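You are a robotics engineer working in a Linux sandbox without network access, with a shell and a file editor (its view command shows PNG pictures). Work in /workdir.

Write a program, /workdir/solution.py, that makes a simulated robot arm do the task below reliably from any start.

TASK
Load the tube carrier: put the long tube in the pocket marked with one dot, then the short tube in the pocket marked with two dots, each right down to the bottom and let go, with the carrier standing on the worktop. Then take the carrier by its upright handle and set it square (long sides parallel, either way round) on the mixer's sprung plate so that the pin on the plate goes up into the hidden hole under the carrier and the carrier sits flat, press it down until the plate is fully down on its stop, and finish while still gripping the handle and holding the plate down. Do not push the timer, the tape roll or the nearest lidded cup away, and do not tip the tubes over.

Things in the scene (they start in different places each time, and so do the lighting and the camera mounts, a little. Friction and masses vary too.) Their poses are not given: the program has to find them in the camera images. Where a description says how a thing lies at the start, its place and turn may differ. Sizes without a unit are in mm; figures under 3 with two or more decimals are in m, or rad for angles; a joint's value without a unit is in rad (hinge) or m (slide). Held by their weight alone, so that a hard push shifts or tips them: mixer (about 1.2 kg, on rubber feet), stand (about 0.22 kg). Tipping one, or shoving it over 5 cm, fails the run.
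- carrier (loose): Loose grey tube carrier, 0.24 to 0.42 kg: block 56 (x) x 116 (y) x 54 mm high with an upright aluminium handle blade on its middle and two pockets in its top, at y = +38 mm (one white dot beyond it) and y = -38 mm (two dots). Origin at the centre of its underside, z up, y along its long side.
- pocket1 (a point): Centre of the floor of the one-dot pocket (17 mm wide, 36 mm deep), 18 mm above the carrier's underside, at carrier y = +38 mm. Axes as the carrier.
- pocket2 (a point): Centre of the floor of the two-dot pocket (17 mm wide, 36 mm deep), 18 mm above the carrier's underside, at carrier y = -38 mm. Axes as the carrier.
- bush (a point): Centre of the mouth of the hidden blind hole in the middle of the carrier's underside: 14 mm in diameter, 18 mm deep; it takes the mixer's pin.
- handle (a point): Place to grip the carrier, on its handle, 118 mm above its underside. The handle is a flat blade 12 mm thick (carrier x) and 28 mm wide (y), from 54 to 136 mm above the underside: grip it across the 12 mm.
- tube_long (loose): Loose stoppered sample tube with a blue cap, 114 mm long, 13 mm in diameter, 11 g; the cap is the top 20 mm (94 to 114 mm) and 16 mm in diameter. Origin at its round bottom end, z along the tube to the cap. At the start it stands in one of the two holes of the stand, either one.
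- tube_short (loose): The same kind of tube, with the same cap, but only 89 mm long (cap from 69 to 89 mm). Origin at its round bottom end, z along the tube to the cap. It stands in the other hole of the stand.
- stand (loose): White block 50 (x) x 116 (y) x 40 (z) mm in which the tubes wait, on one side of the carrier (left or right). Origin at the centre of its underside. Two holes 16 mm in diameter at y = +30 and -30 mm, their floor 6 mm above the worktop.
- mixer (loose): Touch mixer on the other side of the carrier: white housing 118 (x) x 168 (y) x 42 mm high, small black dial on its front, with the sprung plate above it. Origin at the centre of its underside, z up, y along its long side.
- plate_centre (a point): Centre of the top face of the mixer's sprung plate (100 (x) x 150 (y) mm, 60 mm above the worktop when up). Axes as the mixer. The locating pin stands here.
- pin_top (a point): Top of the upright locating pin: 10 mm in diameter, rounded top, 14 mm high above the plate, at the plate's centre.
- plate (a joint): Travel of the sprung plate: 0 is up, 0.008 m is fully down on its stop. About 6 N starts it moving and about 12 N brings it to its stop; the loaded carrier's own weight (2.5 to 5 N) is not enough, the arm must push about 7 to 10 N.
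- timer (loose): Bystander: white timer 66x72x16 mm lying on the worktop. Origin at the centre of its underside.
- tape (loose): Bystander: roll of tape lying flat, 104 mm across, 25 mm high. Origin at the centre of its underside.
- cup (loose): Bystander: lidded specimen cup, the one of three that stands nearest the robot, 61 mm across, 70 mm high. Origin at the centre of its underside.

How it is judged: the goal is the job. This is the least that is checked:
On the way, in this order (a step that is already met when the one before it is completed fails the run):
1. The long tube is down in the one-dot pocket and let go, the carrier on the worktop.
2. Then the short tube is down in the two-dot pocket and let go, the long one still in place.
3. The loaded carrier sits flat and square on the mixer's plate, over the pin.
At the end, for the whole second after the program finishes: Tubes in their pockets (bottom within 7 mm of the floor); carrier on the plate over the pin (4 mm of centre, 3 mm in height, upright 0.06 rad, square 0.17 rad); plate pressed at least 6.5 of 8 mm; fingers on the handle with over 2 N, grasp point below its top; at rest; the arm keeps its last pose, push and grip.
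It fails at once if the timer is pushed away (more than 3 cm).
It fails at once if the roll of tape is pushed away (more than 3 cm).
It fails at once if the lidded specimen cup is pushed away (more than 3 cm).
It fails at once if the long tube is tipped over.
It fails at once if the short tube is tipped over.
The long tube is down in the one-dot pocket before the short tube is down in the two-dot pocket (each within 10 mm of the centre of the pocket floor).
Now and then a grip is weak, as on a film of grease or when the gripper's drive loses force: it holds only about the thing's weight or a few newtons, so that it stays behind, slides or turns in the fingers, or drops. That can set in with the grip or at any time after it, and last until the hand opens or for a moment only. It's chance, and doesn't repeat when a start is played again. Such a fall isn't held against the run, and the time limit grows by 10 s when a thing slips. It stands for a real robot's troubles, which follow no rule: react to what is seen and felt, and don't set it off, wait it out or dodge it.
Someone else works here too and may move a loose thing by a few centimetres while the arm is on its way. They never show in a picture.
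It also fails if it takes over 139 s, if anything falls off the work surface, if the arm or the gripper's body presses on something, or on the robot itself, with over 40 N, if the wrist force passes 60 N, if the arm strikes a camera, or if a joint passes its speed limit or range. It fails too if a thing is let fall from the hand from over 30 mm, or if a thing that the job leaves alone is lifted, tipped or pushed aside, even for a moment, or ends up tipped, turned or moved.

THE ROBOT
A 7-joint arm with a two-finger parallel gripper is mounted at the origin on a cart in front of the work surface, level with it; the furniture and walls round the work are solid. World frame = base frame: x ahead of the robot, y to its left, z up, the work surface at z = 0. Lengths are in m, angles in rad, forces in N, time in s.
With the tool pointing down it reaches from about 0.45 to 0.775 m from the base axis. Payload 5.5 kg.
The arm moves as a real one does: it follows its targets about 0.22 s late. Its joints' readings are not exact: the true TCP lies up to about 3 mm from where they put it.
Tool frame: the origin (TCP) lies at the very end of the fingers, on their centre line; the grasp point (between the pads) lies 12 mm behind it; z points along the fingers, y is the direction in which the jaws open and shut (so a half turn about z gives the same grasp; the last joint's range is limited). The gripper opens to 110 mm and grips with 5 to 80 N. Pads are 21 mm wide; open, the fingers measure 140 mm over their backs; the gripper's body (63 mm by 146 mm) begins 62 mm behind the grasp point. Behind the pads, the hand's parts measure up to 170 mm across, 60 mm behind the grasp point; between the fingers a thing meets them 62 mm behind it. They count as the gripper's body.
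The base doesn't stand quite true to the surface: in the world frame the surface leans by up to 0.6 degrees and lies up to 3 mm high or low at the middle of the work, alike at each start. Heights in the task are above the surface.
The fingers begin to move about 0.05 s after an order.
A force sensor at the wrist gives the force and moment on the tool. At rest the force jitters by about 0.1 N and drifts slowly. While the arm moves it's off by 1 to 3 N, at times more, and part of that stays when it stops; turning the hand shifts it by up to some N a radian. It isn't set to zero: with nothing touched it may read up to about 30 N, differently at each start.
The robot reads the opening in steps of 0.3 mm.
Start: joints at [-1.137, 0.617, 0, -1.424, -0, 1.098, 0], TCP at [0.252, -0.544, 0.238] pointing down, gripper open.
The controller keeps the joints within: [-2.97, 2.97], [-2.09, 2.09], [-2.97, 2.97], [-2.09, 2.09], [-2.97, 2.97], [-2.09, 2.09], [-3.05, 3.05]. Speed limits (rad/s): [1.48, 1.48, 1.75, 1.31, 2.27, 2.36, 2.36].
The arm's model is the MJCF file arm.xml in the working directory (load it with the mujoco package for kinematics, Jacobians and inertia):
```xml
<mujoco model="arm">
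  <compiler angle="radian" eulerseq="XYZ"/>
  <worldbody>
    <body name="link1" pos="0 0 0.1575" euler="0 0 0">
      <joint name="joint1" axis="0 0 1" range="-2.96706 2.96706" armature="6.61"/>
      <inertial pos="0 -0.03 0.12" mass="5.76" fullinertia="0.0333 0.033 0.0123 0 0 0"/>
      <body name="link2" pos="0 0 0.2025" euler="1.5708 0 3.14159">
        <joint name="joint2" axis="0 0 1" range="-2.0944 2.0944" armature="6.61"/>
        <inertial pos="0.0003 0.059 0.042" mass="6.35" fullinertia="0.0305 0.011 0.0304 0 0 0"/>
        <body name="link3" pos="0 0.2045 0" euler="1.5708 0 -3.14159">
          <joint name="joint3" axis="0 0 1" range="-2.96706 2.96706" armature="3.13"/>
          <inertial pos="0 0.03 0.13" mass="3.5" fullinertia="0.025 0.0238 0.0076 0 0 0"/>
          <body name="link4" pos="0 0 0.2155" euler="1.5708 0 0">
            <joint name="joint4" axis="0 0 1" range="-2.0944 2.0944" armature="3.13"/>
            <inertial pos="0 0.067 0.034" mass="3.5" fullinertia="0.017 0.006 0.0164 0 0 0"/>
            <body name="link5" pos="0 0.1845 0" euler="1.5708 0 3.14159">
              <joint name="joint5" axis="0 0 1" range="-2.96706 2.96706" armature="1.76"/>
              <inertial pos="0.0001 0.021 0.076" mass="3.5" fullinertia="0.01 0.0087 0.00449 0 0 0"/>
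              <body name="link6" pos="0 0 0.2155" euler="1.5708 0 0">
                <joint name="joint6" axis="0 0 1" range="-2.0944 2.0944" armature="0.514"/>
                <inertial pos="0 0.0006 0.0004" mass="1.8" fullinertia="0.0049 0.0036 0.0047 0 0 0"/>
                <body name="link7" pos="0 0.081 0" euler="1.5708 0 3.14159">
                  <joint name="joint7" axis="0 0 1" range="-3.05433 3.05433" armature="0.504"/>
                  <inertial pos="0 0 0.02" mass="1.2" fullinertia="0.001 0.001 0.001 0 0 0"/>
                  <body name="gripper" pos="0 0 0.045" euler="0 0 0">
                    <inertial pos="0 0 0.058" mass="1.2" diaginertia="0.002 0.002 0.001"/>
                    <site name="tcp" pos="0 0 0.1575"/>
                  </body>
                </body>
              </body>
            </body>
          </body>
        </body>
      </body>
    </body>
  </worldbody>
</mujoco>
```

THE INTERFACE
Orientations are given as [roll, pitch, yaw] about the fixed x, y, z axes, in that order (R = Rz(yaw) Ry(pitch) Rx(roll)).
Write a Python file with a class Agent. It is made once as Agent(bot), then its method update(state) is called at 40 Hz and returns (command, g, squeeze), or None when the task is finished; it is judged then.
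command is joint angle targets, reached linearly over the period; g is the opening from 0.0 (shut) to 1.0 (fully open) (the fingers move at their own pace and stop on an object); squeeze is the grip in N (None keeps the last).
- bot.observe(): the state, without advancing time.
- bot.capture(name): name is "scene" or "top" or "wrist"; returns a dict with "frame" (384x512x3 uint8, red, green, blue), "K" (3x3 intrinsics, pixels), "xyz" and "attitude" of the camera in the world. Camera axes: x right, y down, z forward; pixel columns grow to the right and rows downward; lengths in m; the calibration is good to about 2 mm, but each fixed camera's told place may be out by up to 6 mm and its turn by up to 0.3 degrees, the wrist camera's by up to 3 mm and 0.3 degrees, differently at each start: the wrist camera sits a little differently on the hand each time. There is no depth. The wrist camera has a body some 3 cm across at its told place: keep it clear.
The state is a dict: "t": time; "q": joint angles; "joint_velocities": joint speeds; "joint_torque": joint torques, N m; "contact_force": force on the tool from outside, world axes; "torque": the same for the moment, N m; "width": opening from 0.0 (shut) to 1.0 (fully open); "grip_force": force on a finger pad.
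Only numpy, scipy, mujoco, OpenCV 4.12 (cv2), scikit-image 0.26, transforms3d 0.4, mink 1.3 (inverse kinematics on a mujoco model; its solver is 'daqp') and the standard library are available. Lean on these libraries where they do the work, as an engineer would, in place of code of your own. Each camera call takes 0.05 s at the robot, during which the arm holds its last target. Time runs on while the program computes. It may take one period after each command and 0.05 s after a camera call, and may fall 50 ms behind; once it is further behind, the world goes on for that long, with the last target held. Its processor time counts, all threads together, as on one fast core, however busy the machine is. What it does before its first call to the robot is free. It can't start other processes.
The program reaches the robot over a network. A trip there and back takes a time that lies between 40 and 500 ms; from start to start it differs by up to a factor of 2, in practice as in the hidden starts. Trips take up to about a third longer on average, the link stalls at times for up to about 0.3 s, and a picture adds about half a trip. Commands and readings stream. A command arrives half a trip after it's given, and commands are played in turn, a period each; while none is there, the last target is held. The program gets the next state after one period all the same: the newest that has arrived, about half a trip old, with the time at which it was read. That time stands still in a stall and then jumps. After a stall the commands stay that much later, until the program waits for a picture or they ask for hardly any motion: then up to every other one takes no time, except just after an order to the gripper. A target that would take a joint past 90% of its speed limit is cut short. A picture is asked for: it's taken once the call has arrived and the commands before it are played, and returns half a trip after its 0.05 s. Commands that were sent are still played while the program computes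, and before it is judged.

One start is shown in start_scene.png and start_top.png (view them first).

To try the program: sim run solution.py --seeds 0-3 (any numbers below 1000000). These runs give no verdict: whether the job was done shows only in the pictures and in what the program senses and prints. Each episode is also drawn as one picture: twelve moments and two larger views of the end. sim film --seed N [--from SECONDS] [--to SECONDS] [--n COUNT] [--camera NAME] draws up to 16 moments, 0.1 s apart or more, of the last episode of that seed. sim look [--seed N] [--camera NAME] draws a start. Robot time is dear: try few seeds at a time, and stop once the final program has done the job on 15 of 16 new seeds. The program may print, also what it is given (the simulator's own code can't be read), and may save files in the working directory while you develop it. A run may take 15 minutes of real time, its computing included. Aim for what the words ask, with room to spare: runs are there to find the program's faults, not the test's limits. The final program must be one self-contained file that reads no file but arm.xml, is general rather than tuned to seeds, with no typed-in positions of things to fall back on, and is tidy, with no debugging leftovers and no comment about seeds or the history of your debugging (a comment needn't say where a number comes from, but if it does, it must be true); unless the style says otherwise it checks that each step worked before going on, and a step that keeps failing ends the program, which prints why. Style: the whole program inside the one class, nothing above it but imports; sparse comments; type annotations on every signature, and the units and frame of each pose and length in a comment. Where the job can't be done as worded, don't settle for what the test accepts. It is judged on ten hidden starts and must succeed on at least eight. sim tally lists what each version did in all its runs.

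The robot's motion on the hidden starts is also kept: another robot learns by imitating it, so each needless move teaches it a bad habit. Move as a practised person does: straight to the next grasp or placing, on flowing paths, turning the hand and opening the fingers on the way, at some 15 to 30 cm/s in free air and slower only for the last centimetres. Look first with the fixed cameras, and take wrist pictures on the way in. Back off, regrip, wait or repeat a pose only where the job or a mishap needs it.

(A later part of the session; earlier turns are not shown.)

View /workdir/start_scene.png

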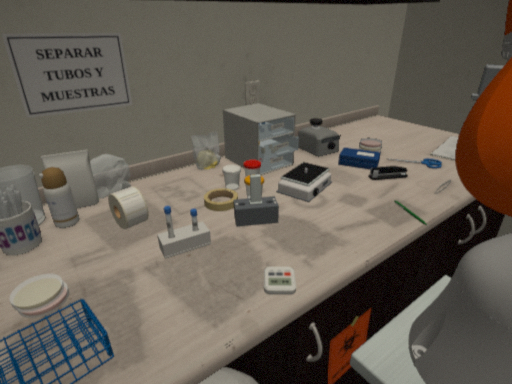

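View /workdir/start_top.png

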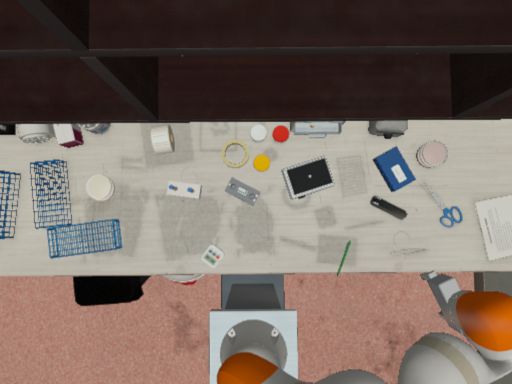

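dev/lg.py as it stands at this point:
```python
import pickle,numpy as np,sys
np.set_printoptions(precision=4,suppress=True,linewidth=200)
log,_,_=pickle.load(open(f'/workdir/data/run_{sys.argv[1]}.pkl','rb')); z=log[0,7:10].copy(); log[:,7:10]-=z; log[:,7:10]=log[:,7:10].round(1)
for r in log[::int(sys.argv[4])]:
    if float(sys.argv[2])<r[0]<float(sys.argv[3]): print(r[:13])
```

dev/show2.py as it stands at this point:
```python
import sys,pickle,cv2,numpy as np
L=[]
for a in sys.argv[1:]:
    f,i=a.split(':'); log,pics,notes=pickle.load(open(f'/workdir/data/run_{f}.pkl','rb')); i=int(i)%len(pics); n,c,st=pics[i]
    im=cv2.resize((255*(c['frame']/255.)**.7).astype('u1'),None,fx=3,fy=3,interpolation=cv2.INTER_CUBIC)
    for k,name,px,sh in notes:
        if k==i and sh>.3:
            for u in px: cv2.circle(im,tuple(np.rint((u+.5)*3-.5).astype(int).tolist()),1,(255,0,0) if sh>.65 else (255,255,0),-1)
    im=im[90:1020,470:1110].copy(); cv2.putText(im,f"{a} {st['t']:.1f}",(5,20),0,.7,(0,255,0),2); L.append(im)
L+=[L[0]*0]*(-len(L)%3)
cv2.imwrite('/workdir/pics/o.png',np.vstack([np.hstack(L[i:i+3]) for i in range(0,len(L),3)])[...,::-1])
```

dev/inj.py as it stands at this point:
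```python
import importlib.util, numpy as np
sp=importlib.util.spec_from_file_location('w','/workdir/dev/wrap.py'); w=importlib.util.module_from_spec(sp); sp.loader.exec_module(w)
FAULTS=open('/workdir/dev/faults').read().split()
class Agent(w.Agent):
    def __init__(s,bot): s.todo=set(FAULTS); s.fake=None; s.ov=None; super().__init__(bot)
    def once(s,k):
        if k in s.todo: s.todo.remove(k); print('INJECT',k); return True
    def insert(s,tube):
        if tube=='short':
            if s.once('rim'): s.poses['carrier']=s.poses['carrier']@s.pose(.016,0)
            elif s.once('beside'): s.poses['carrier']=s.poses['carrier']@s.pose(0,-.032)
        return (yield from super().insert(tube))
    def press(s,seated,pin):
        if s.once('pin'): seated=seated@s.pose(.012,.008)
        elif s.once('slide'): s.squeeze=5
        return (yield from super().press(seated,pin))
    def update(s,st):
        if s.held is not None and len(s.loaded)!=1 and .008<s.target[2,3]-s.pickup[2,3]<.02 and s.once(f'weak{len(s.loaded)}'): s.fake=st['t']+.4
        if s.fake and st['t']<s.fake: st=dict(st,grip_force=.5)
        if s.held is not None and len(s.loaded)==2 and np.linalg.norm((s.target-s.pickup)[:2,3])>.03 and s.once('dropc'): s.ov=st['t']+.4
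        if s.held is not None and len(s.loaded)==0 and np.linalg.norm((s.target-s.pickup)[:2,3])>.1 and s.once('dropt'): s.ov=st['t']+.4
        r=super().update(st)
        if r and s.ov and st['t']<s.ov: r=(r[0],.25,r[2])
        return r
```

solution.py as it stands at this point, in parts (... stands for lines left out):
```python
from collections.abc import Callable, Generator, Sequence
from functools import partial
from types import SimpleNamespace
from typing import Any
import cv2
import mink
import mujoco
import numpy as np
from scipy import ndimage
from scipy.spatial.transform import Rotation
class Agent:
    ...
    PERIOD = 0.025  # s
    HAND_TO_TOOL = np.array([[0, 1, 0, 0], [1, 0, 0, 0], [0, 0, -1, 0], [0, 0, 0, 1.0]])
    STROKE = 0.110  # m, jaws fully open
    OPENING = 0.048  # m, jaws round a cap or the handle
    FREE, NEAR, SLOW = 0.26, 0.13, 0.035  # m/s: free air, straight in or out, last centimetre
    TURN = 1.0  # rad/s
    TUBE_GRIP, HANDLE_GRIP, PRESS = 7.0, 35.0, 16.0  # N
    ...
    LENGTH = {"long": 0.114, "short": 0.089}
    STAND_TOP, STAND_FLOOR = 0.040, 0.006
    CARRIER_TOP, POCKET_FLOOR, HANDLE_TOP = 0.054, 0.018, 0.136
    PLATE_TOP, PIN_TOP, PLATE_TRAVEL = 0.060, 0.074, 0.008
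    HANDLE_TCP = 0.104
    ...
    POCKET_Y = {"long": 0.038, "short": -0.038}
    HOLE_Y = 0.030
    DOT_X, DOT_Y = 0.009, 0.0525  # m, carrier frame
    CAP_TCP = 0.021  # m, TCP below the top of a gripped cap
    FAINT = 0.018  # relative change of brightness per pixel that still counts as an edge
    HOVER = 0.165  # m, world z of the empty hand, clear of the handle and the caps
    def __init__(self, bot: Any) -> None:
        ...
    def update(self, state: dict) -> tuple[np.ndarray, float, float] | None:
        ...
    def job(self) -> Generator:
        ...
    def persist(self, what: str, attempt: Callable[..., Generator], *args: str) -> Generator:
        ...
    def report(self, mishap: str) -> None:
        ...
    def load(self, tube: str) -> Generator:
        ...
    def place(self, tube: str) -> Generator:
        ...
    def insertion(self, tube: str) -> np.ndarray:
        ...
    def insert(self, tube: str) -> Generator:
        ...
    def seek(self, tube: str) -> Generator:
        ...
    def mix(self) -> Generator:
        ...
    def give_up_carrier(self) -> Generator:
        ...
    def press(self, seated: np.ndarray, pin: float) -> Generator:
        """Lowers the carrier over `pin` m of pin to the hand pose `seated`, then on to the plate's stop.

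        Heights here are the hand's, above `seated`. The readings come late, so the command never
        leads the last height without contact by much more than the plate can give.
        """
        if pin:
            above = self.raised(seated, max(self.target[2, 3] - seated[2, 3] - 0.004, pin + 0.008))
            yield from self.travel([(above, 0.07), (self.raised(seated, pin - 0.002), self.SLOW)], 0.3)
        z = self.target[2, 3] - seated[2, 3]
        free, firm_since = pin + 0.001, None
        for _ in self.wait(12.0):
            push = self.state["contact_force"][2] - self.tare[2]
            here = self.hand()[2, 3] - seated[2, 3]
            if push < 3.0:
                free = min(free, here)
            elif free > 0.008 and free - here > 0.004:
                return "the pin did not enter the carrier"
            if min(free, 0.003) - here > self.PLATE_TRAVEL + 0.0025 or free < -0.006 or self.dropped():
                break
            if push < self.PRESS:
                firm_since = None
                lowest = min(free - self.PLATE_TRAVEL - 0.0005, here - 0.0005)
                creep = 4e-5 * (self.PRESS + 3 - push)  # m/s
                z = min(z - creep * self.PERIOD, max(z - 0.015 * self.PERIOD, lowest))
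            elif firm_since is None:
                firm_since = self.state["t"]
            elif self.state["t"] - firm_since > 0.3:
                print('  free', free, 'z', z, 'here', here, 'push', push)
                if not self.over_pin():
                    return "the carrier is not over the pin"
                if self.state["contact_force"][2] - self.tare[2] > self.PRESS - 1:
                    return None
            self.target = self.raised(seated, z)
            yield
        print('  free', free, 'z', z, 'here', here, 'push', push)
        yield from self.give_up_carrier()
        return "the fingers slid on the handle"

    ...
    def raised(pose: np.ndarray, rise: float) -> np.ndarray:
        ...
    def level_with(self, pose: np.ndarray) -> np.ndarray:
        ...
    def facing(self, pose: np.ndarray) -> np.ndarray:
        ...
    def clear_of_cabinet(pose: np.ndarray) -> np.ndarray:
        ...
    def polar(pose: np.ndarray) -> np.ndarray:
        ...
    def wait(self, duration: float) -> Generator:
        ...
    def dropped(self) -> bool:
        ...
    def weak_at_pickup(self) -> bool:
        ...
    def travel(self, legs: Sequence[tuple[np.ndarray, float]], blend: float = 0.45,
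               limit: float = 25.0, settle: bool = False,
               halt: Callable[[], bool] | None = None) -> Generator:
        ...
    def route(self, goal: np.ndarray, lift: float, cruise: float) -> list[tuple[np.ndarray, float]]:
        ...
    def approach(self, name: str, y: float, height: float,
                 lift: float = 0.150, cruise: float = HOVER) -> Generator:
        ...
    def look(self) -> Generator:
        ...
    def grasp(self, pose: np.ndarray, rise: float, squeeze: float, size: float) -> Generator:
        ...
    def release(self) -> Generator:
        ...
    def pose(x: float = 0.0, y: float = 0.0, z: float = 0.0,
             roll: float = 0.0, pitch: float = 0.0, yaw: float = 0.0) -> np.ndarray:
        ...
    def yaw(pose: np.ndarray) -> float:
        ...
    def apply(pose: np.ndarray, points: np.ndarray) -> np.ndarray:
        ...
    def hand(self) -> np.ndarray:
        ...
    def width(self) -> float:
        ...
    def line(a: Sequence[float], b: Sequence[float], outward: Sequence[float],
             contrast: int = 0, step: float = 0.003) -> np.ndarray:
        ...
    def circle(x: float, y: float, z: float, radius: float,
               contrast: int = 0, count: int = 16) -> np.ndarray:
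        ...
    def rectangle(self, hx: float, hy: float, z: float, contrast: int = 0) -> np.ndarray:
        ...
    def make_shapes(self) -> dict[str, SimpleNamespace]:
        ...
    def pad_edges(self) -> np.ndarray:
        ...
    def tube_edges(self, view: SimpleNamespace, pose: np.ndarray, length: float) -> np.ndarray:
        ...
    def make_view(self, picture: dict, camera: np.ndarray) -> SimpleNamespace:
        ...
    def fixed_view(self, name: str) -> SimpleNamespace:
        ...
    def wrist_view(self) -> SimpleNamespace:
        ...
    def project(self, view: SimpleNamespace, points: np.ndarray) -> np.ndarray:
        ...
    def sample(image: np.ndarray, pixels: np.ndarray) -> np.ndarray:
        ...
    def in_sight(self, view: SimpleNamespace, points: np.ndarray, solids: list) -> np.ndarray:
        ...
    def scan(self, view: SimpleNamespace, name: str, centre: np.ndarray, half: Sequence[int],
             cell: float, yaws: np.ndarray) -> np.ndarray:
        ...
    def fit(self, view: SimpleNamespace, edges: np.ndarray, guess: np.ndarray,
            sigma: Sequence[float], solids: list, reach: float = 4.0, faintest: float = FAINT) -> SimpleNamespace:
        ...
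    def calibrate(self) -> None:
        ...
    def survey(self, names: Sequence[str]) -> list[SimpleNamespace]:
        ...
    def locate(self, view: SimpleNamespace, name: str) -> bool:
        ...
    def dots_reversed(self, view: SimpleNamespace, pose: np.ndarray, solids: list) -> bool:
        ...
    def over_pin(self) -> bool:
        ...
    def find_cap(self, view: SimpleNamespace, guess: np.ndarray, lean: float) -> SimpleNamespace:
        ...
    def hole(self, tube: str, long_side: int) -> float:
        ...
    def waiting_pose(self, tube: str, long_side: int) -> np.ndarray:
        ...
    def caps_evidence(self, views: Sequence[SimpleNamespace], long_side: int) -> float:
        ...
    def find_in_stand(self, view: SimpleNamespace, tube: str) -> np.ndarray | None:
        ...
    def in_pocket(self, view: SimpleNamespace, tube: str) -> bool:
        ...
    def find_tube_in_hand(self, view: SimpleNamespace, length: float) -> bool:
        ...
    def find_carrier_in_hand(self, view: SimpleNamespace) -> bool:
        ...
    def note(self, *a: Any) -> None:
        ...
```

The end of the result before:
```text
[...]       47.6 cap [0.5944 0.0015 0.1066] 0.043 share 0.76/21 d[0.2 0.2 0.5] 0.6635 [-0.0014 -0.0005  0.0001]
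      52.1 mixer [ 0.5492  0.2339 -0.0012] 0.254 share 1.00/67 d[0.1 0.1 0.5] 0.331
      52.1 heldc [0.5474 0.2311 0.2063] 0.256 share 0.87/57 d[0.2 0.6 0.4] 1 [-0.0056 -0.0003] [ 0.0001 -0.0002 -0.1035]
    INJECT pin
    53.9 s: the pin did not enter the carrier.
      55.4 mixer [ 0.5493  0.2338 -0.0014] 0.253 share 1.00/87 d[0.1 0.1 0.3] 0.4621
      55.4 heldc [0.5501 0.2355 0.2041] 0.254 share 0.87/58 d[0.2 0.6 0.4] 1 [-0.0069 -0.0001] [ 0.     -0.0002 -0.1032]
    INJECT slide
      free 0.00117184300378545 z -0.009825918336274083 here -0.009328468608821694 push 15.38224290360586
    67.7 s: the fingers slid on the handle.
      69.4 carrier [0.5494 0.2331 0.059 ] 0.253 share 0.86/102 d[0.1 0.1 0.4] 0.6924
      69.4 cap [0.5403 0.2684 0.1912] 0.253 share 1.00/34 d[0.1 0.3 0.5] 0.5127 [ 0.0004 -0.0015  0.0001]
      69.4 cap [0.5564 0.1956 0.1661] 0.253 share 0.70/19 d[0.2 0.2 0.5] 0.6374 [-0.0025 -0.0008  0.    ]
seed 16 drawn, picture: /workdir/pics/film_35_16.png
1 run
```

```bash
cd /workdir; sim film --seed 16 --from 69.5 --to 73 --n 8 --camera wrist; ls -t data | head -2;  sim film --seed 16 --from 27 --to 42 --n 16 --camera wrist
```

```text
picture: /workdir/pics/part_0_16.png
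run_183416.pkl
run_183408.pkl
picture: /workdir/pics/part_1_16.png
```

View /workdir/pics/part_0_16.png

View /workdir/pics/part_1_16.png

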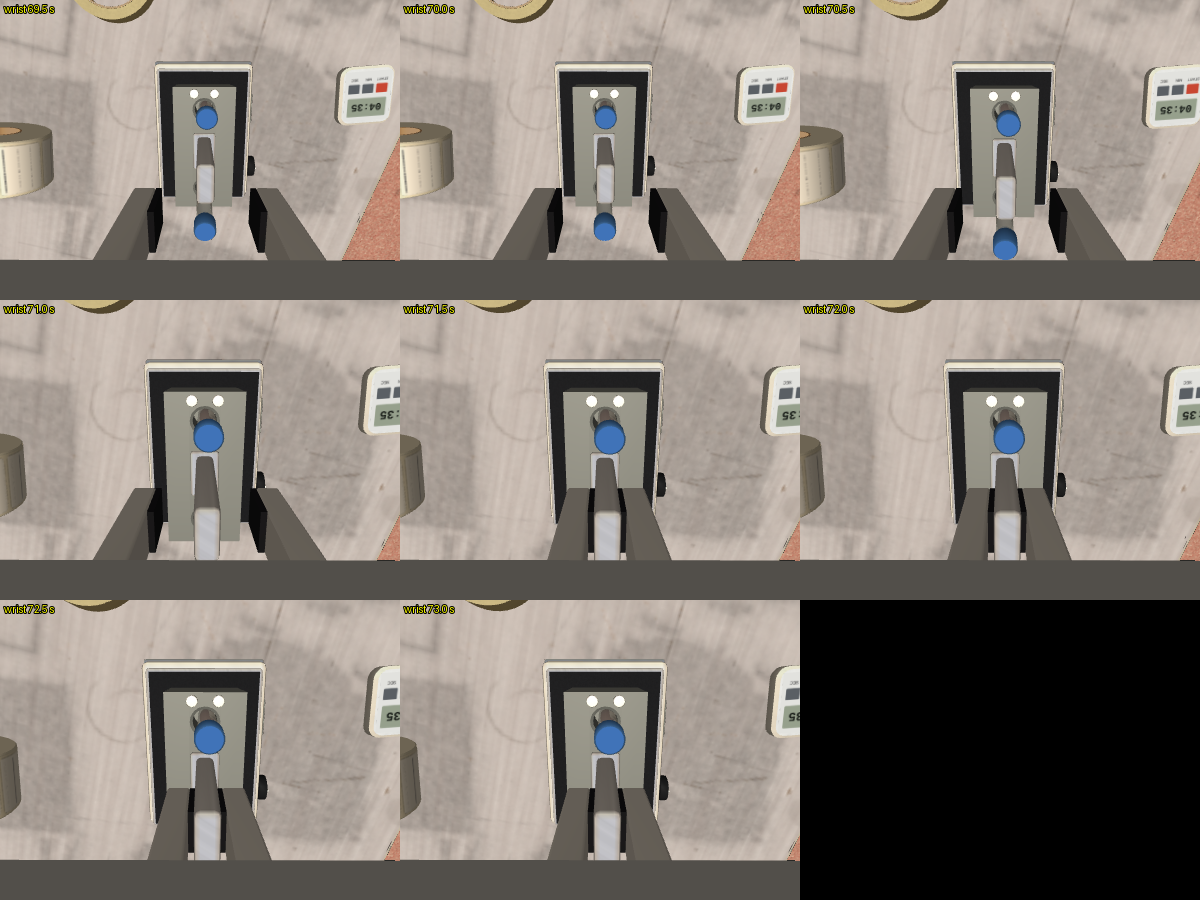

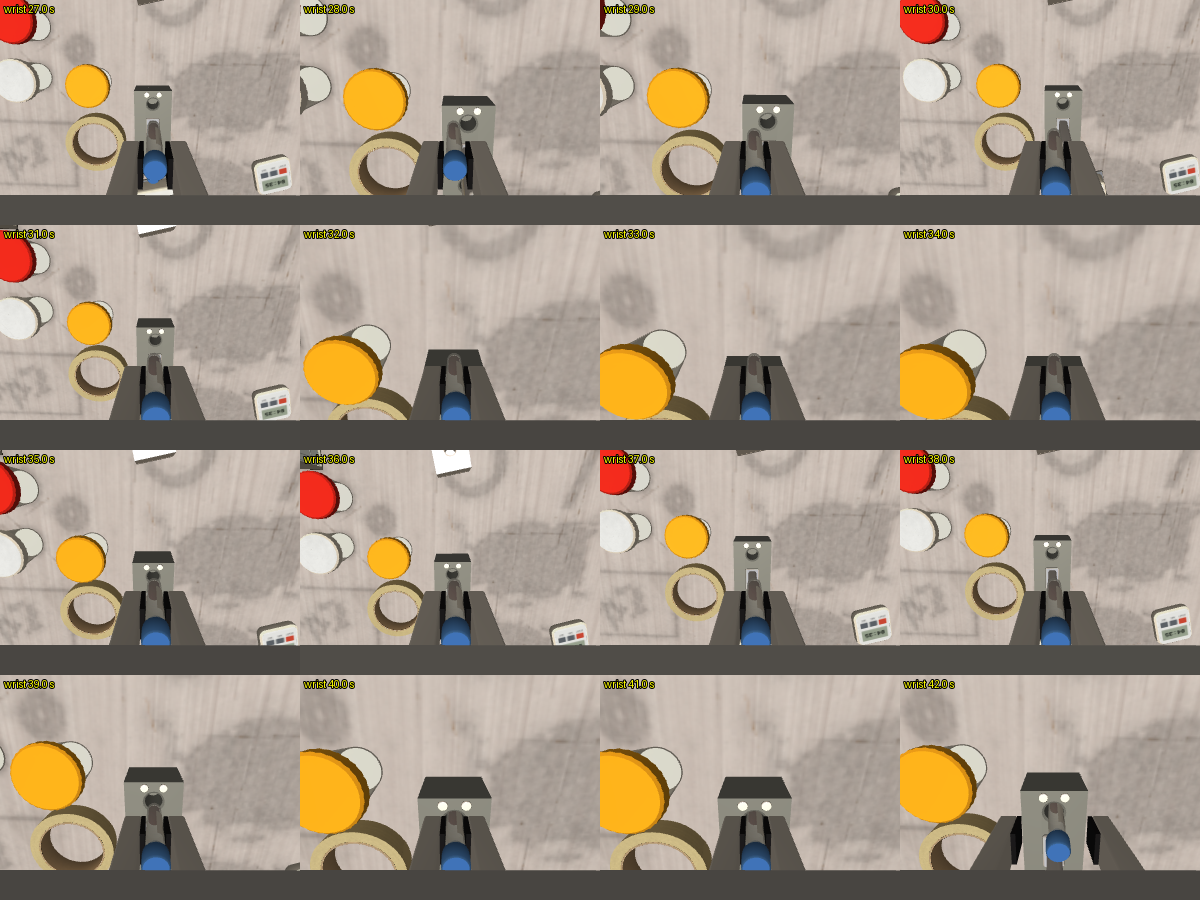

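```bash
cd /workdir; python - <<'E'
s=open('solution.py').read()
def rep(a,b):
    global s
    assert s.count(a)==1,a
    s=s.replace(a,b)
def between(a,b,new):
    global s
    i=s.index(a); j=s.index(b,i); s=s[:i]+new+s[j:]
between("        free, firm_since = pin","            elif firm_since is None",'''        free, firm_since, zero = pin + 0.001, None, self.tare[2]
        for _ in self.wait(10.0):
            push = self.state["contact_force"][2] - zero
            here = self.hand()[2, 3] - seated[2, 3]
            if push < 2.5:
                free = min(free, here)
                zero += 0.1 * push if here > 0.005 else 0.0
            elif free > 0.008 and free - here > 0.004:
                return "the pin did not enter the carrier"
            plate = max(free, 0.0)
            if min(plate, 0.003) - here > self.PLATE_TRAVEL + 0.003 or self.dropped():
                break
            if push < self.PRESS:
                firm_since = None
                lowest = min((plate if pin else 0.0) - self.PLATE_TRAVEL - 0.0002, here - 0.0005)
                creep = 4e-5 * (self.PRESS + 3 - push)  # m/s
                z = min(z - creep * self.PERIOD, max(z - 0.015 * self.PERIOD, lowest))
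''')
rep('[2] - self.tare[2] > self.PRESS - 1','[2] - zero > self.PRESS - 1')
rep("lowest = min((plate if pin else 0.0) -","lowest = min(plate -")
rep("free, firm_since, zero = pin + 0.001,","free, firm_since, zero = 1.1 * pin,")
open('solution.py','w').write(s)
E
sed -i "s/s.squeeze=5$/s.squeeze=5; seated=s.raised(seated,0); s.fake=None; s.loose=True/" dev/inj.py
python - <<'E'
s=open('/workdir/dev/inj.py').read()
s=s.replace("        return r\n","        if r and getattr(s,'loose',0):\n            if s.held is None: s.loose=False\n            elif s.hand()[2,3]<s.poses['mixer'][2,3]+.164: r=(r[0],.13,r[2])\n        return r\n")
open('/workdir/dev/inj.py','w').write(s)
E
echo slide > dev/faults; sim run dev/inj.py --seeds 17 > /tmp/out; grep -v -e ' cap ' -e dots /tmp/out | tail -22; python dev/lg.py $(grep -o 'run_[0-9]*' /tmp/out | cut -c5-) 28 60 10 | tail -50; echo dropc > dev/faults; sim run dev/inj.py --seeds 18 > /tmp/out; grep -v -e ' cap ' -e dots /tmp/out
```

```text
      10.9 carrier [ 0.4295  0.1171 -0.0014] -0.178 share 0.90/88 d[0.1 0.1 0.5] 0.6137
      10.9 held [0.4392 0.1636 0.2619] -0.168 share 0.89/60 d[0.1 0.3 0.5] 1 [ 0.0066 -0.0013] [ 0.     -0.0002  0.0208]
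      12.5 carrier [ 0.4293  0.1175 -0.0012] -0.177 share 0.82/66 d[0.1 0.1 0.3] 0.5471
      12.5 held [0.4363 0.1545 0.1876] -0.178 share 0.89/58 d[0.1 0.3 0.5] 1 [ 0.0084 -0.0016] [-0.     -0.0002  0.0208]
      16.6 stand [ 0.4921  0.2793 -0.0012] -0.003 share 1.00/53 d[0.1 0.2 0.4] 0.658
      20.6 carrier [ 0.4286  0.1176 -0.0012] -0.176 share 0.85/56 d[0.2 0.2 0.5] 0.4835
      20.6 held [0.4252 0.0842 0.2358] -0.172 share 0.81/47 d[0.1 0.3 0.6] 1 [-0.018   0.0001] [0.     0.0002 0.0209]
      24.0 carrier [ 0.4282  0.1186 -0.001 ] -0.173 share 0.69/25 d[0.3 0.2 0.5] 0.3027
      25.9 carrier [ 0.4288  0.1178 -0.0011] -0.177 share 0.81/79 d[0.1 0.1 0.3] 0.615
      30.5 mixer [ 0.4493 -0.1907  0.0009] 0.084 share 1.00/91 d[0.1 0.1 0.3] 0.4573
      30.5 heldc [ 0.4488 -0.1847  0.2068] 0.083 share 0.86/60 d[0.2 0.6 0.4] 1 [-0.0029 -0.0001] [ 0.      0.0001 -0.103 ]
    INJECT slide
      free 0.0017380547722261885 z -0.009728036529319473 here -0.00926537675979383 push 4.45573487920016
    36.7 s: the fingers slid on the handle.
      38.2 carrier [ 0.4491 -0.191   0.0622] 0.084 share 0.83/107 d[0.1 0.1 0.4] 0.7069
      free -0.002066674521867401 z -0.008659307784920378 here -0.008094148341374313 push 22.964761431215567
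      42.4 mixer [ 0.4493 -0.1907 -0.007 ] 0.085 share 1.00/86 d[0.1 0.1 0.3] 0.4781
      offset [ 0.     -0.0004  0.053 ] -0.000991908492881746
    Done: the loaded carrier holds the plate down.
    /workdir/data/run_185724.pkl
seed 17 drawn, picture: /workdir/pics/film_36_17.png
1 run
[28.3417  0.4298  0.109   0.1797  0.4287  0.1177  0.1039 -0.2     0.3    -4.8     0.      0.0118 34.9997]
[28.6     0.4399  0.0607  0.1936  0.4287  0.1177  0.124  -0.2     1.1    -5.5     0.      0.0118 34.9998]
[28.8583  0.4543 -0.0007  0.194   0.4298  0.1126  0.1663  0.      1.7    -2.6     0.      0.0118 34.9999]
[29.1083  0.4608 -0.065   0.194   0.437   0.0764  0.1894 -0.9     0.9    -3.9     0.      0.0118 34.9998]
[29.3583  0.4582 -0.1309  0.194   0.4507  0.0189  0.1935  0.7    -0.     -2.7     0.      0.0118 34.9998]
[29.6167  0.4498 -0.1814  0.194   0.4599 -0.0463  0.1939  0.4    -0.5    -3.7     0.      0.0118 34.9998]
[29.85    0.448  -0.189   0.194   0.4601 -0.1075  0.1939  0.2    -0.6    -3.7     0.      0.0118 34.9998]
[30.7083  0.4485 -0.1898  0.1923  0.4479 -0.1889  0.1939  0.2     0.5    -3.7     0.      0.0118 34.9998]
[30.9583  0.4493 -0.1911  0.1832  0.4479 -0.1889  0.1939  0.4     0.2    -3.8     0.      0.0118  4.9999]
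[31.2083  0.4493 -0.1911  0.1762  0.4483 -0.1895  0.1927  0.      0.4    -3.5     0.      0.0118  4.9999]
[31.45    0.4493 -0.1911  0.1737  0.4491 -0.1909  0.1857  0.2     0.1    -3.8     0.      0.0118  4.9999]
[31.7083  0.4493 -0.1911  0.1702  0.4492 -0.1911  0.178  -0.1    -0.2    -4.6     0.      0.0118  4.9999]
[31.9667  0.4493 -0.1911  0.1664  0.4492 -0.1911  0.1743 -0.1     0.2    -3.8     0.      0.0118  4.9999]
[32.2083  0.4493 -0.1911  0.1628  0.4492 -0.1911  0.171   0.4     0.3    -3.7     0.      0.0118  4.9999]
[32.45    0.4493 -0.1911  0.1594  0.4492 -0.1911  0.1676  0.3    -0.     -3.5     0.      0.0118  4.9999]
[32.7083  0.4493 -0.1911  0.1574  0.4492 -0.1911  0.164  -0.4     1.1     2.      0.      0.0118  5.0009]
[32.9417  0.4493 -0.1911  0.1573  0.4493 -0.1911  0.1607 -1.1     0.7     4.3     0.      0.0118  5.0014]
[33.2167  0.4493 -0.1911  0.1571  0.4493 -0.1911  0.1578  0.5     0.2     0.3     0.      0.0144  0.    ]
[33.4583  0.4493 -0.1911  0.1569  0.4493 -0.1911  0.1574  0.3     0.1     0.7     0.      0.0144  0.    ]
[33.7083  0.4493 -0.1911  0.1567  0.4493 -0.1911  0.1572  0.2     0.1     0.6     0.      0.0144  0.    ]
[33.9583  0.4493 -0.1911  0.1564  0.4493 -0.1911  0.1569  0.4     0.1     0.5     0.      0.0144  0.    ]
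[34.2     0.4493 -0.1911  0.1562  0.4493 -0.1911  0.1567  0.3    -0.1     0.6     0.      0.0144  0.    ]
[34.4583  0.4493 -0.1911  0.156   0.4493 -0.1911  0.1565  0.1    -0.      0.5     0.      0.0144  0.    ]
[34.7083  0.4493 -0.1911  0.1558  0.4493 -0.1911  0.1563  0.2     0.3     0.4     0.      0.0144  0.    ]
[34.95    0.4493 -0.1911  0.1556  0.4493 -0.1911  0.1561  0.2     0.1     0.4     0.      0.0144  0.    ]
[35.2083  0.4493 -0.1911  0.1554  0.4493 -0.1911  0.1559  0.2     0.1     0.5     0.      0.0144  0.    ]
[35.4667  0.4493 -0.1911  0.1551  0.4493 -0.1911  0.1556  0.1     0.1     0.5     0.      0.0144  0.    ]
[35.7167  0.4493 -0.1911  0.1549  0.4493 -0.1911  0.1554  0.1     0.2     0.6     0.      0.0144  0.    ]
[35.95    0.4493 -0.1911  0.1547  0.4493 -0.1911  0.1552  0.1     0.2     0.6     0.      0.0144  0.    ]
[36.2083  0.4493 -0.1911  0.1545  0.4493 -0.1911  0.155  -0.      0.2     0.5     0.      0.0144  0.    ]
[36.4583  0.4493 -0.1911  0.1543  0.4493 -0.1911  0.1548 -0.1     0.3     0.5     0.      0.0144  0.    ]
[36.7167  0.4493 -0.1911  0.1542  0.4493 -0.1911  0.1545 -0.1     0.4     0.4     0.048   0.0144  0.    ]
[36.9583  0.4493 -0.1911  0.1615  0.4493 -0.1911  0.1543 -0.4     0.4     0.5     0.048   0.0144  0.    ]
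[37.2167  0.4493 -0.191   0.2008  0.4493 -0.1911  0.1542 -0.3     0.5     0.4     0.048   0.0476  0.    ]
[37.4583  0.4493 -0.1907  0.2251  0.4492 -0.1911  0.1591  0.7    -0.     -1.      0.048   0.0479  0.    ]
[37.7083  0.4493 -0.1907  0.2259  0.4493 -0.1907  0.2255 -0.1     1.1     0.3     0.048   0.0479  0.    ]
[38.5667  0.4492 -0.1909  0.2167  0.4493 -0.1907  0.2259  0.1     0.5     0.4     0.048   0.0479  0.    ]
[38.8167  0.4491 -0.191   0.1913  0.4493 -0.1907  0.2259  0.      0.6     0.5     0.048   0.0479  0.    ]
[39.0583  0.4491 -0.191   0.171   0.4493 -0.1909  0.2207 -0.3     0.4     1.7     0.048   0.0479  0.    ]
[39.3167  0.4491 -0.191   0.1662  0.4492 -0.191   0.199   0.4     0.6     0.4     0.048   0.0479  0.    ]
[39.4917  0.4491 -0.191   0.1662  0.4493 -0.1911  0.1829  0.6     1.      0.5     0.      0.0479  0.    ]
[39.8167  0.4491 -0.191   0.1662  0.4491 -0.191   0.1677  0.4     0.6     0.5     0.      0.0479  0.    ]
[40.0667  0.4491 -0.191   0.1662  0.4491 -0.191   0.1663  0.2     0.5     0.3     0.      0.0161  0.    ]
[40.325   0.4491 -0.191   0.1624  0.4491 -0.191   0.1662  0.5     0.6     1.      0.      0.0118 35.0002]
[40.5667  0.4491 -0.191   0.1587  0.4491 -0.191   0.1661  0.3     0.5     1.4     0.      0.0118 35.0002]
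[40.8167  0.4491 -0.191   0.1578  0.4491 -0.191   0.1638 -0.1     0.7     3.1     0.      0.0118 35.0006]
[41.05    0.4491 -0.191   0.1577  0.4492 -0.1911  0.1604 -0.9     0.8     5.2     0.      0.0118 35.001 ]
[41.3167  0.4491 -0.191   0.1575  0.4492 -0.1911  0.1582 -0.7     0.8     7.8     0.      0.0118 35.0013]
[41.5583  0.4491 -0.191   0.1575  0.4493 -0.1911  0.1581 -2.7     1.8    18.5     0.      0.0118 35.0065]
[41.825   0.4491 -0.191   0.1575  0.4493 -0.1911  0.1581 -3.5     2.3    23.3     0.      0.0118 35.0099]
seed 18: ran (53.68 s, 1.23 s of it while the program computed)
  peaks (forces smoothed over 0.04 s; joint_speed as a share of its limit): {'wrist_N': 16.82, 'joint_speed': 0.39}; upsets: ['carrier was moved 35 mm at 11.9 s']
  printed:
      5.0 stand [ 0.5768 -0.3517  0.0028] -0.289 share 0.95/52 d[0.1 0.2 0.5] 0.7014
      10.8 carrier [ 0.4162  0.1214 -0.0011] 0.129 share 0.86/86 d[0.1 0.1 0.5] 0.6522
      10.8 held [0.4129 0.164  0.2621] 0.171 share 0.96/65 d[0.1 0.4 0.6] 1 [ 0.003  -0.0014] [-0.0002 -0.0003  0.021 ]
      12.5 carrier [ 0.4466  0.1382 -0.001 ] 0.131 share 0.84/80 d[0.1 0.1 0.3] 0.5894
      12.5 held [0.4113 0.1588 0.1875] 0.129 share 0.91/60 d[0.1 0.3 0.5] 1 [ 0.0051 -0.0027] [-0.0003 -0.0005  0.0213]
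      18.9 stand [ 0.5766 -0.3524  0.0033] -0.288 share 0.95/51 d[0.1 0.1 0.3] 0.7032
    21.5 s: the short tube slipped in the fingers.
      23.0 stand [ 0.5766 -0.3521  0.0036] -0.288 share 0.95/51 d[0.1 0.1 0.3] 0.6974
      28.2 carrier [ 0.4463  0.1385 -0.0011] 0.129 share 0.89/54 d[0.2 0.2 0.5] 0.4714
      28.2 held [0.4539 0.0979 0.2359] 0.127 share 0.84/46 d[0.1 0.4 0.6] 1 [-0.0089 -0.0006] [-0.0002 -0.0001  0.0208]
      31.7 carrier [ 0.4461  0.139  -0.0008] 0.130 share 0.68/26 d[0.3 0.2 0.5] 0.3126
      33.6 carrier [ 0.4464  0.1385 -0.001 ] 0.129 share 0.79/73 d[0.1 0.1 0.4] 0.7033
    INJECT dropc
    38.0 s: the carrier slipped in the fingers.
      39.6 carrier [ 0.443   0.1675 -0.0007] 0.123 share 0.36/29 d[0.2 0.3 0.7] 0.3056
    39.6 s: the carrier is not where it was.
      42.7 carrier [ 0.4462  0.1382 -0.0012] 0.124 share 0.74/70 d[0.1 0.1 0.4] 0.6306
      47.2 mixer [ 0.4516  0.3539 -0.0028] 0.054 share 1.00/89 d[0.1 0.1 0.4] 0.3954
      47.2 heldc [0.4518 0.3534 0.2069] 0.087 share 0.87/60 d[0.2 0.6 0.4] 1 [-0.0037  0.0008] [-0.0003  0.0002 -0.1029]
      free 0.0018850943081782645 z -0.007020999745533601 here -0.006541453072106906 push 19.22562766119373
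      52.1 mixer [ 0.4517  0.3538 -0.0106] 0.055 share 1.00/90 d[0.1 0.1 0.3] 0.5072
      offset [0.     0.0003 0.0532] -0.0006927682702587855
    Done: the loaded carrier holds the plate down.
    /workdir/data/run_186288.pkl
seed 18 drawn, picture: /workdir/pics/film_37_18.png
1 run
```

```bash
cd /workdir; python - <<'E'
import pickle
l,p,n=pickle.load(open('data/run_186288.pkl','rb')); print([(i,x[0],round(x[2]['t'],1)) for i,x in enumerate(p)])
E
python dev/show2.py 186288:11 186288:14 186288:9; echo dropt > dev/faults; sim run dev/inj.py --seeds 19 > /tmp/out; grep -v -e dots /tmp/out
```

View /workdir/pics/o.png

```text
[(0, 'top', 0.4), (1, 'scene', 1.1), (2, 'wrist', 2.1), (3, 'wrist', 5.0), (4, 'wrist', 10.8), (5, 'wrist', 12.5), (6, 'wrist', 18.9), (7, 'wrist', 23.0), (8, 'wrist', 28.2), (9, 'wrist', 31.7), (10, 'wrist', 33.6), (11, 'wrist', 37.9), (12, 'wrist', 39.6), (13, 'top', 40.3), (14, 'scene', 41.0), (15, 'wrist', 42.7), (16, 'wrist', 47.2), (17, 'wrist', 52.1)]
seed 19: ran (17.5 s, 0.68 s of it while the program computed)
  peaks (forces smoothed over 0.04 s; joint_speed as a share of its limit): {'wrist_N': 2.99, 'joint_speed': 0.35}
  printed:
      5.2 stand [ 0.4851 -0.1731  0.0014] -0.066 share 0.94/56 d[0.1 0.2 0.5] 0.7159
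      5.2 cap [ 0.4864 -0.1504  0.1214] -0.066 share 0.80/7 d[0.3 0.4 0.5] 0.1102 [-0.0007 -0.0072 -0.    ]
      5.2 cap [ 0.4836 -0.1977  0.0964] -0.066 share 0.31/8 d[0.2 0.4 0.5] 0.2981 [0.0004 0.0053 0.    ]
      5.2 cap [ 0.4829 -0.2026  0.1216] -0.066 share 0.98/37 d[0.1 0.2 0.5] 0.6499 [-0.0002  0.0004  0.0002]
      5.2 cap [ 0.4868 -0.1437  0.0964] -0.066 share 0.97/26 d[0.1 0.3 0.5] 0.6065 [-0.0003 -0.0005  0.    ]
    INJECT dropt
    10.0 s: the long tube slipped in the fingers.
      12.4 stand [ 0.4849 -0.1738  0.0014] -0.065 share 0.94/56 d[0.1 0.2 0.4] 0.7185
      12.4 cap [ 0.4861 -0.151   0.1214] -0.065 share 0.50/6 d[0.3 0.4 0.5] 0.1182 [-0.0008 -0.0071 -0.    ]
      12.4 cap [ 0.4896 -0.2081  0.0964] -0.065 share 0.00/2 d[0.6 0.5 0.5] 0.0036 [ 0.0066 -0.0043 -0.    ]
      12.4 cap [ 0.476  -0.21    0.1214] -0.065 share 0.00/1 d[1.4 0.8 0.5] 0.0033 [-0.0069 -0.0062 -0.    ]
      12.4 cap [ 0.4866 -0.1445  0.0965] -0.065 share 0.98/29 d[0.1 0.3 0.5] 0.597 [-0.0002 -0.0006  0.    ]
      13.7 stand [ 0.4849 -0.1733  0.0015] -0.065 share 0.93/56 d[0.1 0.2 0.4] 0.7188
      13.7 cap [ 0.486  -0.1504  0.1215] -0.065 share 0.00/0 d[2.  2.  0.5] 0.0983 [-0.0008 -0.007   0.    ]
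      13.7 cap [ 0.4895 -0.2037  0.0965] -0.065 share 0.00/2 d[1.4 0.8 0.5] 0.0032 [ 0.0066 -0.0004 -0.    ]
      13.7 cap [ 0.4748 -0.1952  0.1216] -0.065 share 0.00/3 d[0.2 0.5 0.5] 0.0039 [-0.0081  0.0081  0.    ]
      13.7 cap [ 0.4866 -0.1442  0.0965] -0.065 share 0.95/24 d[0.1 0.3 0.5] 0.6111 [-0.0003 -0.0008  0.    ]
      15.9 carrier [ 0.494   0.0077 -0.0003] 0.182 share 0.87/85 d[0.1 0.2 0.3] 0.6177
      15.9 cap [0.4882 0.0414 0.1317] 0.182 share 0.00/4 d[0.3 0.4 0.5] 0.0148 [ 0.0011 -0.0037 -0.    ]
    Giving up: the long tube stands neither in the stand nor in its pocket.
    /workdir/data/run_186686.pkl
seed 19 drawn, picture: /workdir/pics/film_38_19.png
1 run
```

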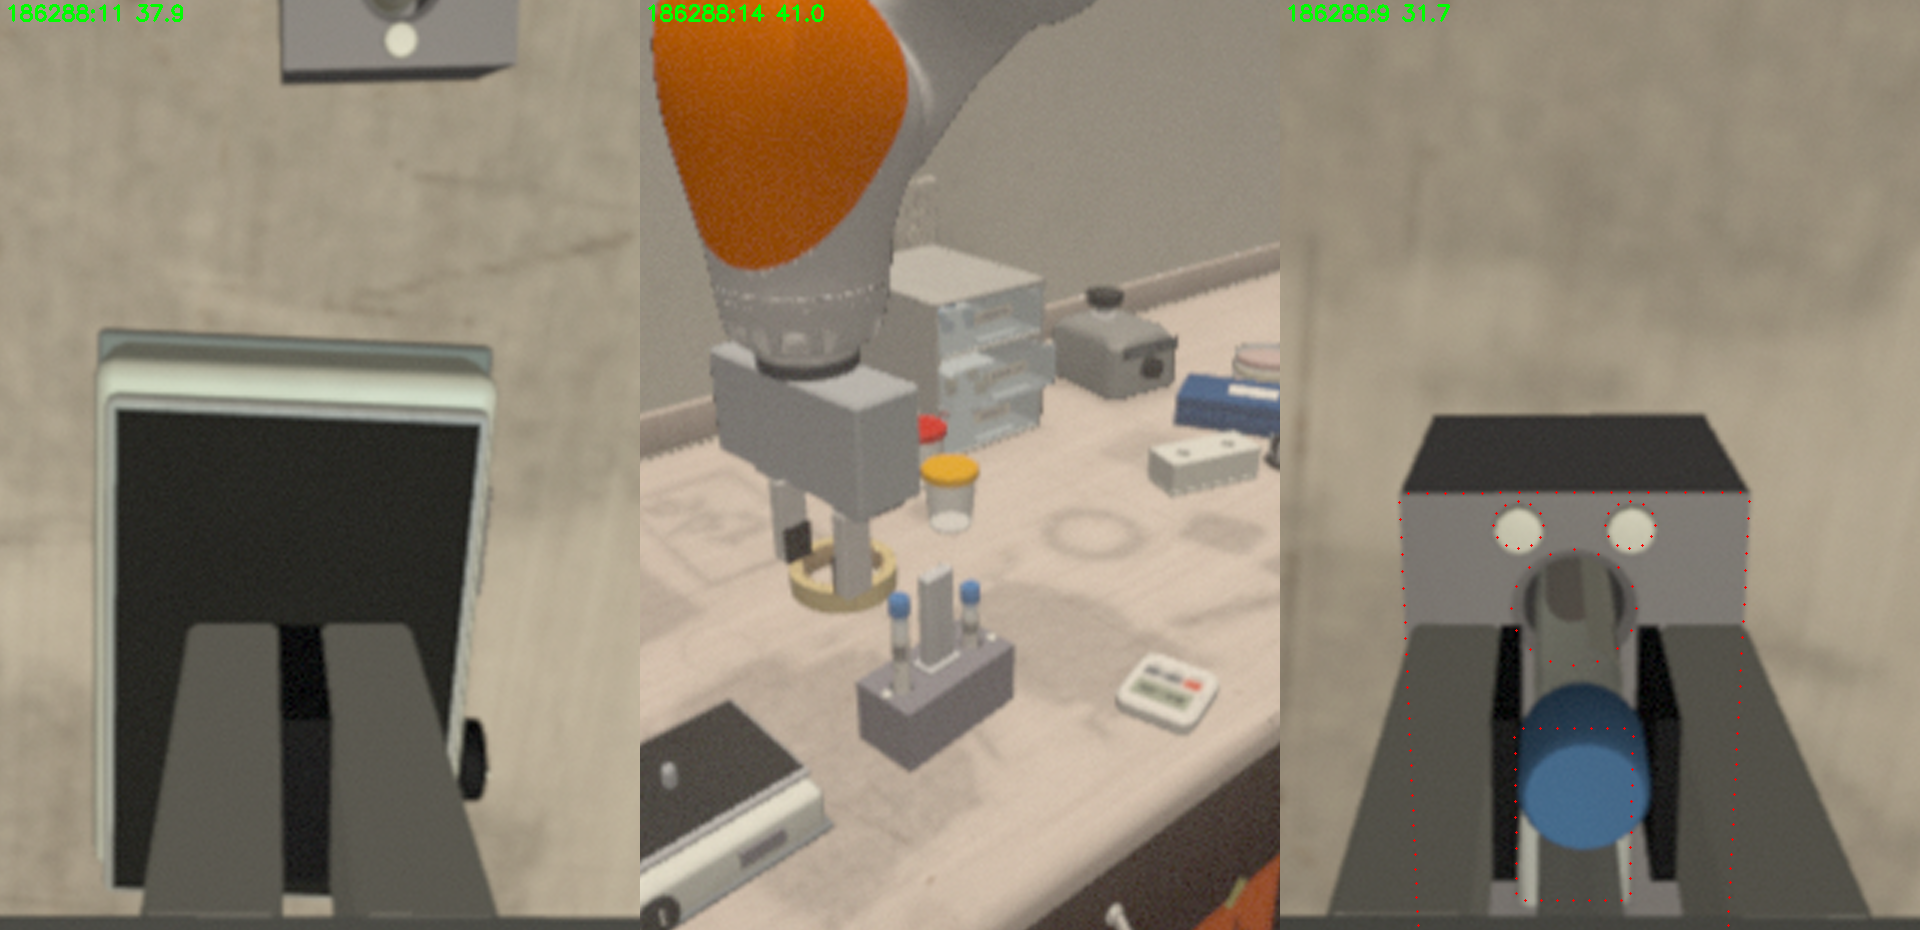

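```bash
cd /workdir; python - <<'E'
import pickle,glob,numpy as np
for f in sorted(glob.glob('data/run_18*')):
    l,p,n=pickle.load(open(f,'rb')); o=[]
    for i in np.where((l[1:,10]>0)&(l[:-1,10]==0))[0]:
        w=l[i-60:i+30]; F=w[:,9]-l[0,9]; k=np.argmax(F>4.5)
        o.append(f"cmd {w[:,3].min():.4f} touch {(w[k,6]-w[:,3].min())*1000 if F.max()>4.5 else np.nan:.1f} F{F.max():.0f}")
    print(f,o)
l,p,n=pickle.load(open('data/run_183408.pkl','rb'))
t=np.arange(0,l[-1,0],.25); P=np.c_[[np.interp(t,l[:,0],l[:,c]) for c in (4,5,6)]].T
print(np.round(np.linalg.norm(np.diff(P,axis=0),axis=1)*400).astype(int))
E
cat solution.py | sed -n 1,85p
```

```text
data/run_183099.pkl ['cmd 0.1096 touch nan F1', 'cmd 0.0850 touch nan F1']
data/run_183100.pkl ['cmd 0.1078 touch 2.6 F15', 'cmd 0.0829 touch 2.7 F15']
data/run_183133.pkl ['cmd 0.1090 touch 2.4 F13', 'cmd 0.0842 touch 2.8 F14']
data/run_183139.pkl ['cmd 0.1099 touch 1.4 F13', 'cmd 0.0847 touch 1.8 F14']
data/run_183408.pkl ['cmd 0.1105 touch 1.7 F16', 'cmd 0.0853 touch 1.6 F17']
data/run_183416.pkl ['cmd 0.1097 touch 1.8 F13', 'cmd 0.0845 touch 2.1 F14']
data/run_185724.pkl ['cmd 0.1088 touch 1.8 F15', 'cmd 0.0837 touch nan F1', 'cmd 0.1542 touch nan F1']
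data/run_186288.pkl ['cmd 0.1085 touch 1.1 F15', 'cmd 0.0775 touch nan F2', 'cmd 0.0839 touch nan F1', 'cmd 0.1053 touch nan F3']
data/run_186686.pkl ['cmd 0.1758 touch nan F2']
[ 0  0  0  0  0  0  0  0  0  0  0  0  7 21 25 26 25 36 23  0  0  0  0  0
  5  9  6  2  0  0  0  3 15 22 22 25 53  0  0  0  0  0  1 30  0  0  0  0
  0  1  5  4  4  4  3  1  0  0  2 12 19 24 26 45  0  0  0  0  0  2  8  8
  4  1  0  0  1  8 19 23 23 26 36  0  0  0  0  0  8 17 10  5  4  4  3  1
  0  0  1 10 26  0  0  0  0  0  4  9  8  3  0  0  0  0  7 16 17 23 25 26
 53  0  0  0  0  0  1  3  3  2  1  1  1  1  1  1  0  0  0]
from collections.abc import Callable, Generator, Sequence
from functools import partial
from types import SimpleNamespace
from typing import Any

import cv2
import mink
import mujoco
import numpy as np
from scipy import ndimage
from scipy.spatial.transform import Rotation


class Agent:
    """Loads two tubes into the carrier, then presses the carrier onto the mixer.

    Lengths are in m, angles in rad, forces in N, times in s. A pose is a 4x4 matrix in the
    world frame unless its comment says otherwise. The hand frame lies at the TCP with x along
    the jaws, y away from the wrist camera and z up the fingers. Methods that move the arm are
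    generators that yield once per control period.
    """

    PERIOD = 0.025  # s
    HAND_TO_TOOL = np.array([[0, 1, 0, 0], [1, 0, 0, 0], [0, 0, -1, 0], [0, 0, 0, 1.0]])
    STROKE = 0.110  # m, jaws fully open
    OPENING = 0.048  # m, jaws round a cap or the handle
    FREE, NEAR, SLOW = 0.26, 0.13, 0.035  # m/s: free air, straight in or out, last centimetre
    TURN = 1.0  # rad/s
    TUBE_GRIP, HANDLE_GRIP, PRESS = 7.0, 35.0, 16.0  # N

    # m, along z of the thing's own frame
    LENGTH = {"long": 0.114, "short": 0.089}
    STAND_TOP, STAND_FLOOR = 0.040, 0.006
    CARRIER_TOP, POCKET_FLOOR, HANDLE_TOP = 0.054, 0.018, 0.136
    PLATE_TOP, PIN_TOP, PLATE_TRAVEL = 0.060, 0.074, 0.008
    HANDLE_TCP = 0.104
    # m, along y of the thing's own frame
    POCKET_Y = {"long": 0.038, "short": -0.038}
    HOLE_Y = 0.030
    DOT_X, DOT_Y = 0.009, 0.0525  # m, carrier frame
    CAP_TCP = 0.021  # m, TCP below the top of a gripped cap
    FAINT = 0.018  # relative change of brightness per pixel that still counts as an edge
    HOVER = 0.165  # m, world z of the empty hand, clear of the handle and the caps

    def __init__(self, bot: Any) -> None:
        cv2.setNumThreads(1)
        model = mujoco.MjModel.from_xml_path("arm.xml")
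        model.jnt_range[:] += [0.025, -0.025]
        self.ik, self.fk = mink.Configuration(model), mink.Configuration(model)
        self.reach = mink.FrameTask("tcp", "site", 1.0, 0.05)
        self.elbow = mink.PostureTask(model, [0, 0, 0.01, 0, 0, 0, 0])
        self.elbow.set_target(np.zeros(7))
        self.shapes = self.make_shapes()
        self.bot = bot
        self.state = bot.observe()
        self.ik.update(np.array(self.state["q"]))
        self.target = self.hand()  # commanded hand pose
        self.opening, self.squeeze = self.OPENING, self.TUBE_GRIP  # m, N
        self.poses: dict[str, np.ndarray] = {}  # latest pose of the stand, carrier and mixer
        self.height_doubt: dict[str, float] = {}  # m, in the z of those poses
        self.pickup = self.last_hold = self.target  # hand poses: at the last grasp, last felt holding
        self.told_mount = self.mount = np.eye(4)  # wrist camera pose, hand frame
        self.held: np.ndarray | None = None  # pose of the held thing, hand frame
        self.held_boxes: list = []  # what it hides, in its own frame
        self.loaded: list[str] = []
        self.long_side = 1  # sign of the stand's y at the long tube's hole
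        self.tare = np.array(self.state["contact_force"])  # N, world axes, with nothing touched
        self.script = self.job()

    def update(self, state: dict) -> tuple[np.ndarray, float, float] | None:
        self.state = state
        if self.held is not None and not self.dropped():
            self.last_hold = self.hand()
        try:
            next(self.script)
        except StopIteration:
            print("Done: the loaded carrier holds the plate down.")
            return None
        except RuntimeError as reason:
            print(f"Giving up: {reason}.")
            return None
        self.reach.set_target(mink.SE3.from_matrix(self.target @ self.HAND_TO_TOOL))
        for _ in range(2):
            step = mink.solve_ik(self.ik, [self.reach, self.elbow], 1.0, "daqp", 1e-7)
            self.ik.integrate_inplace(step, 1.0)
```

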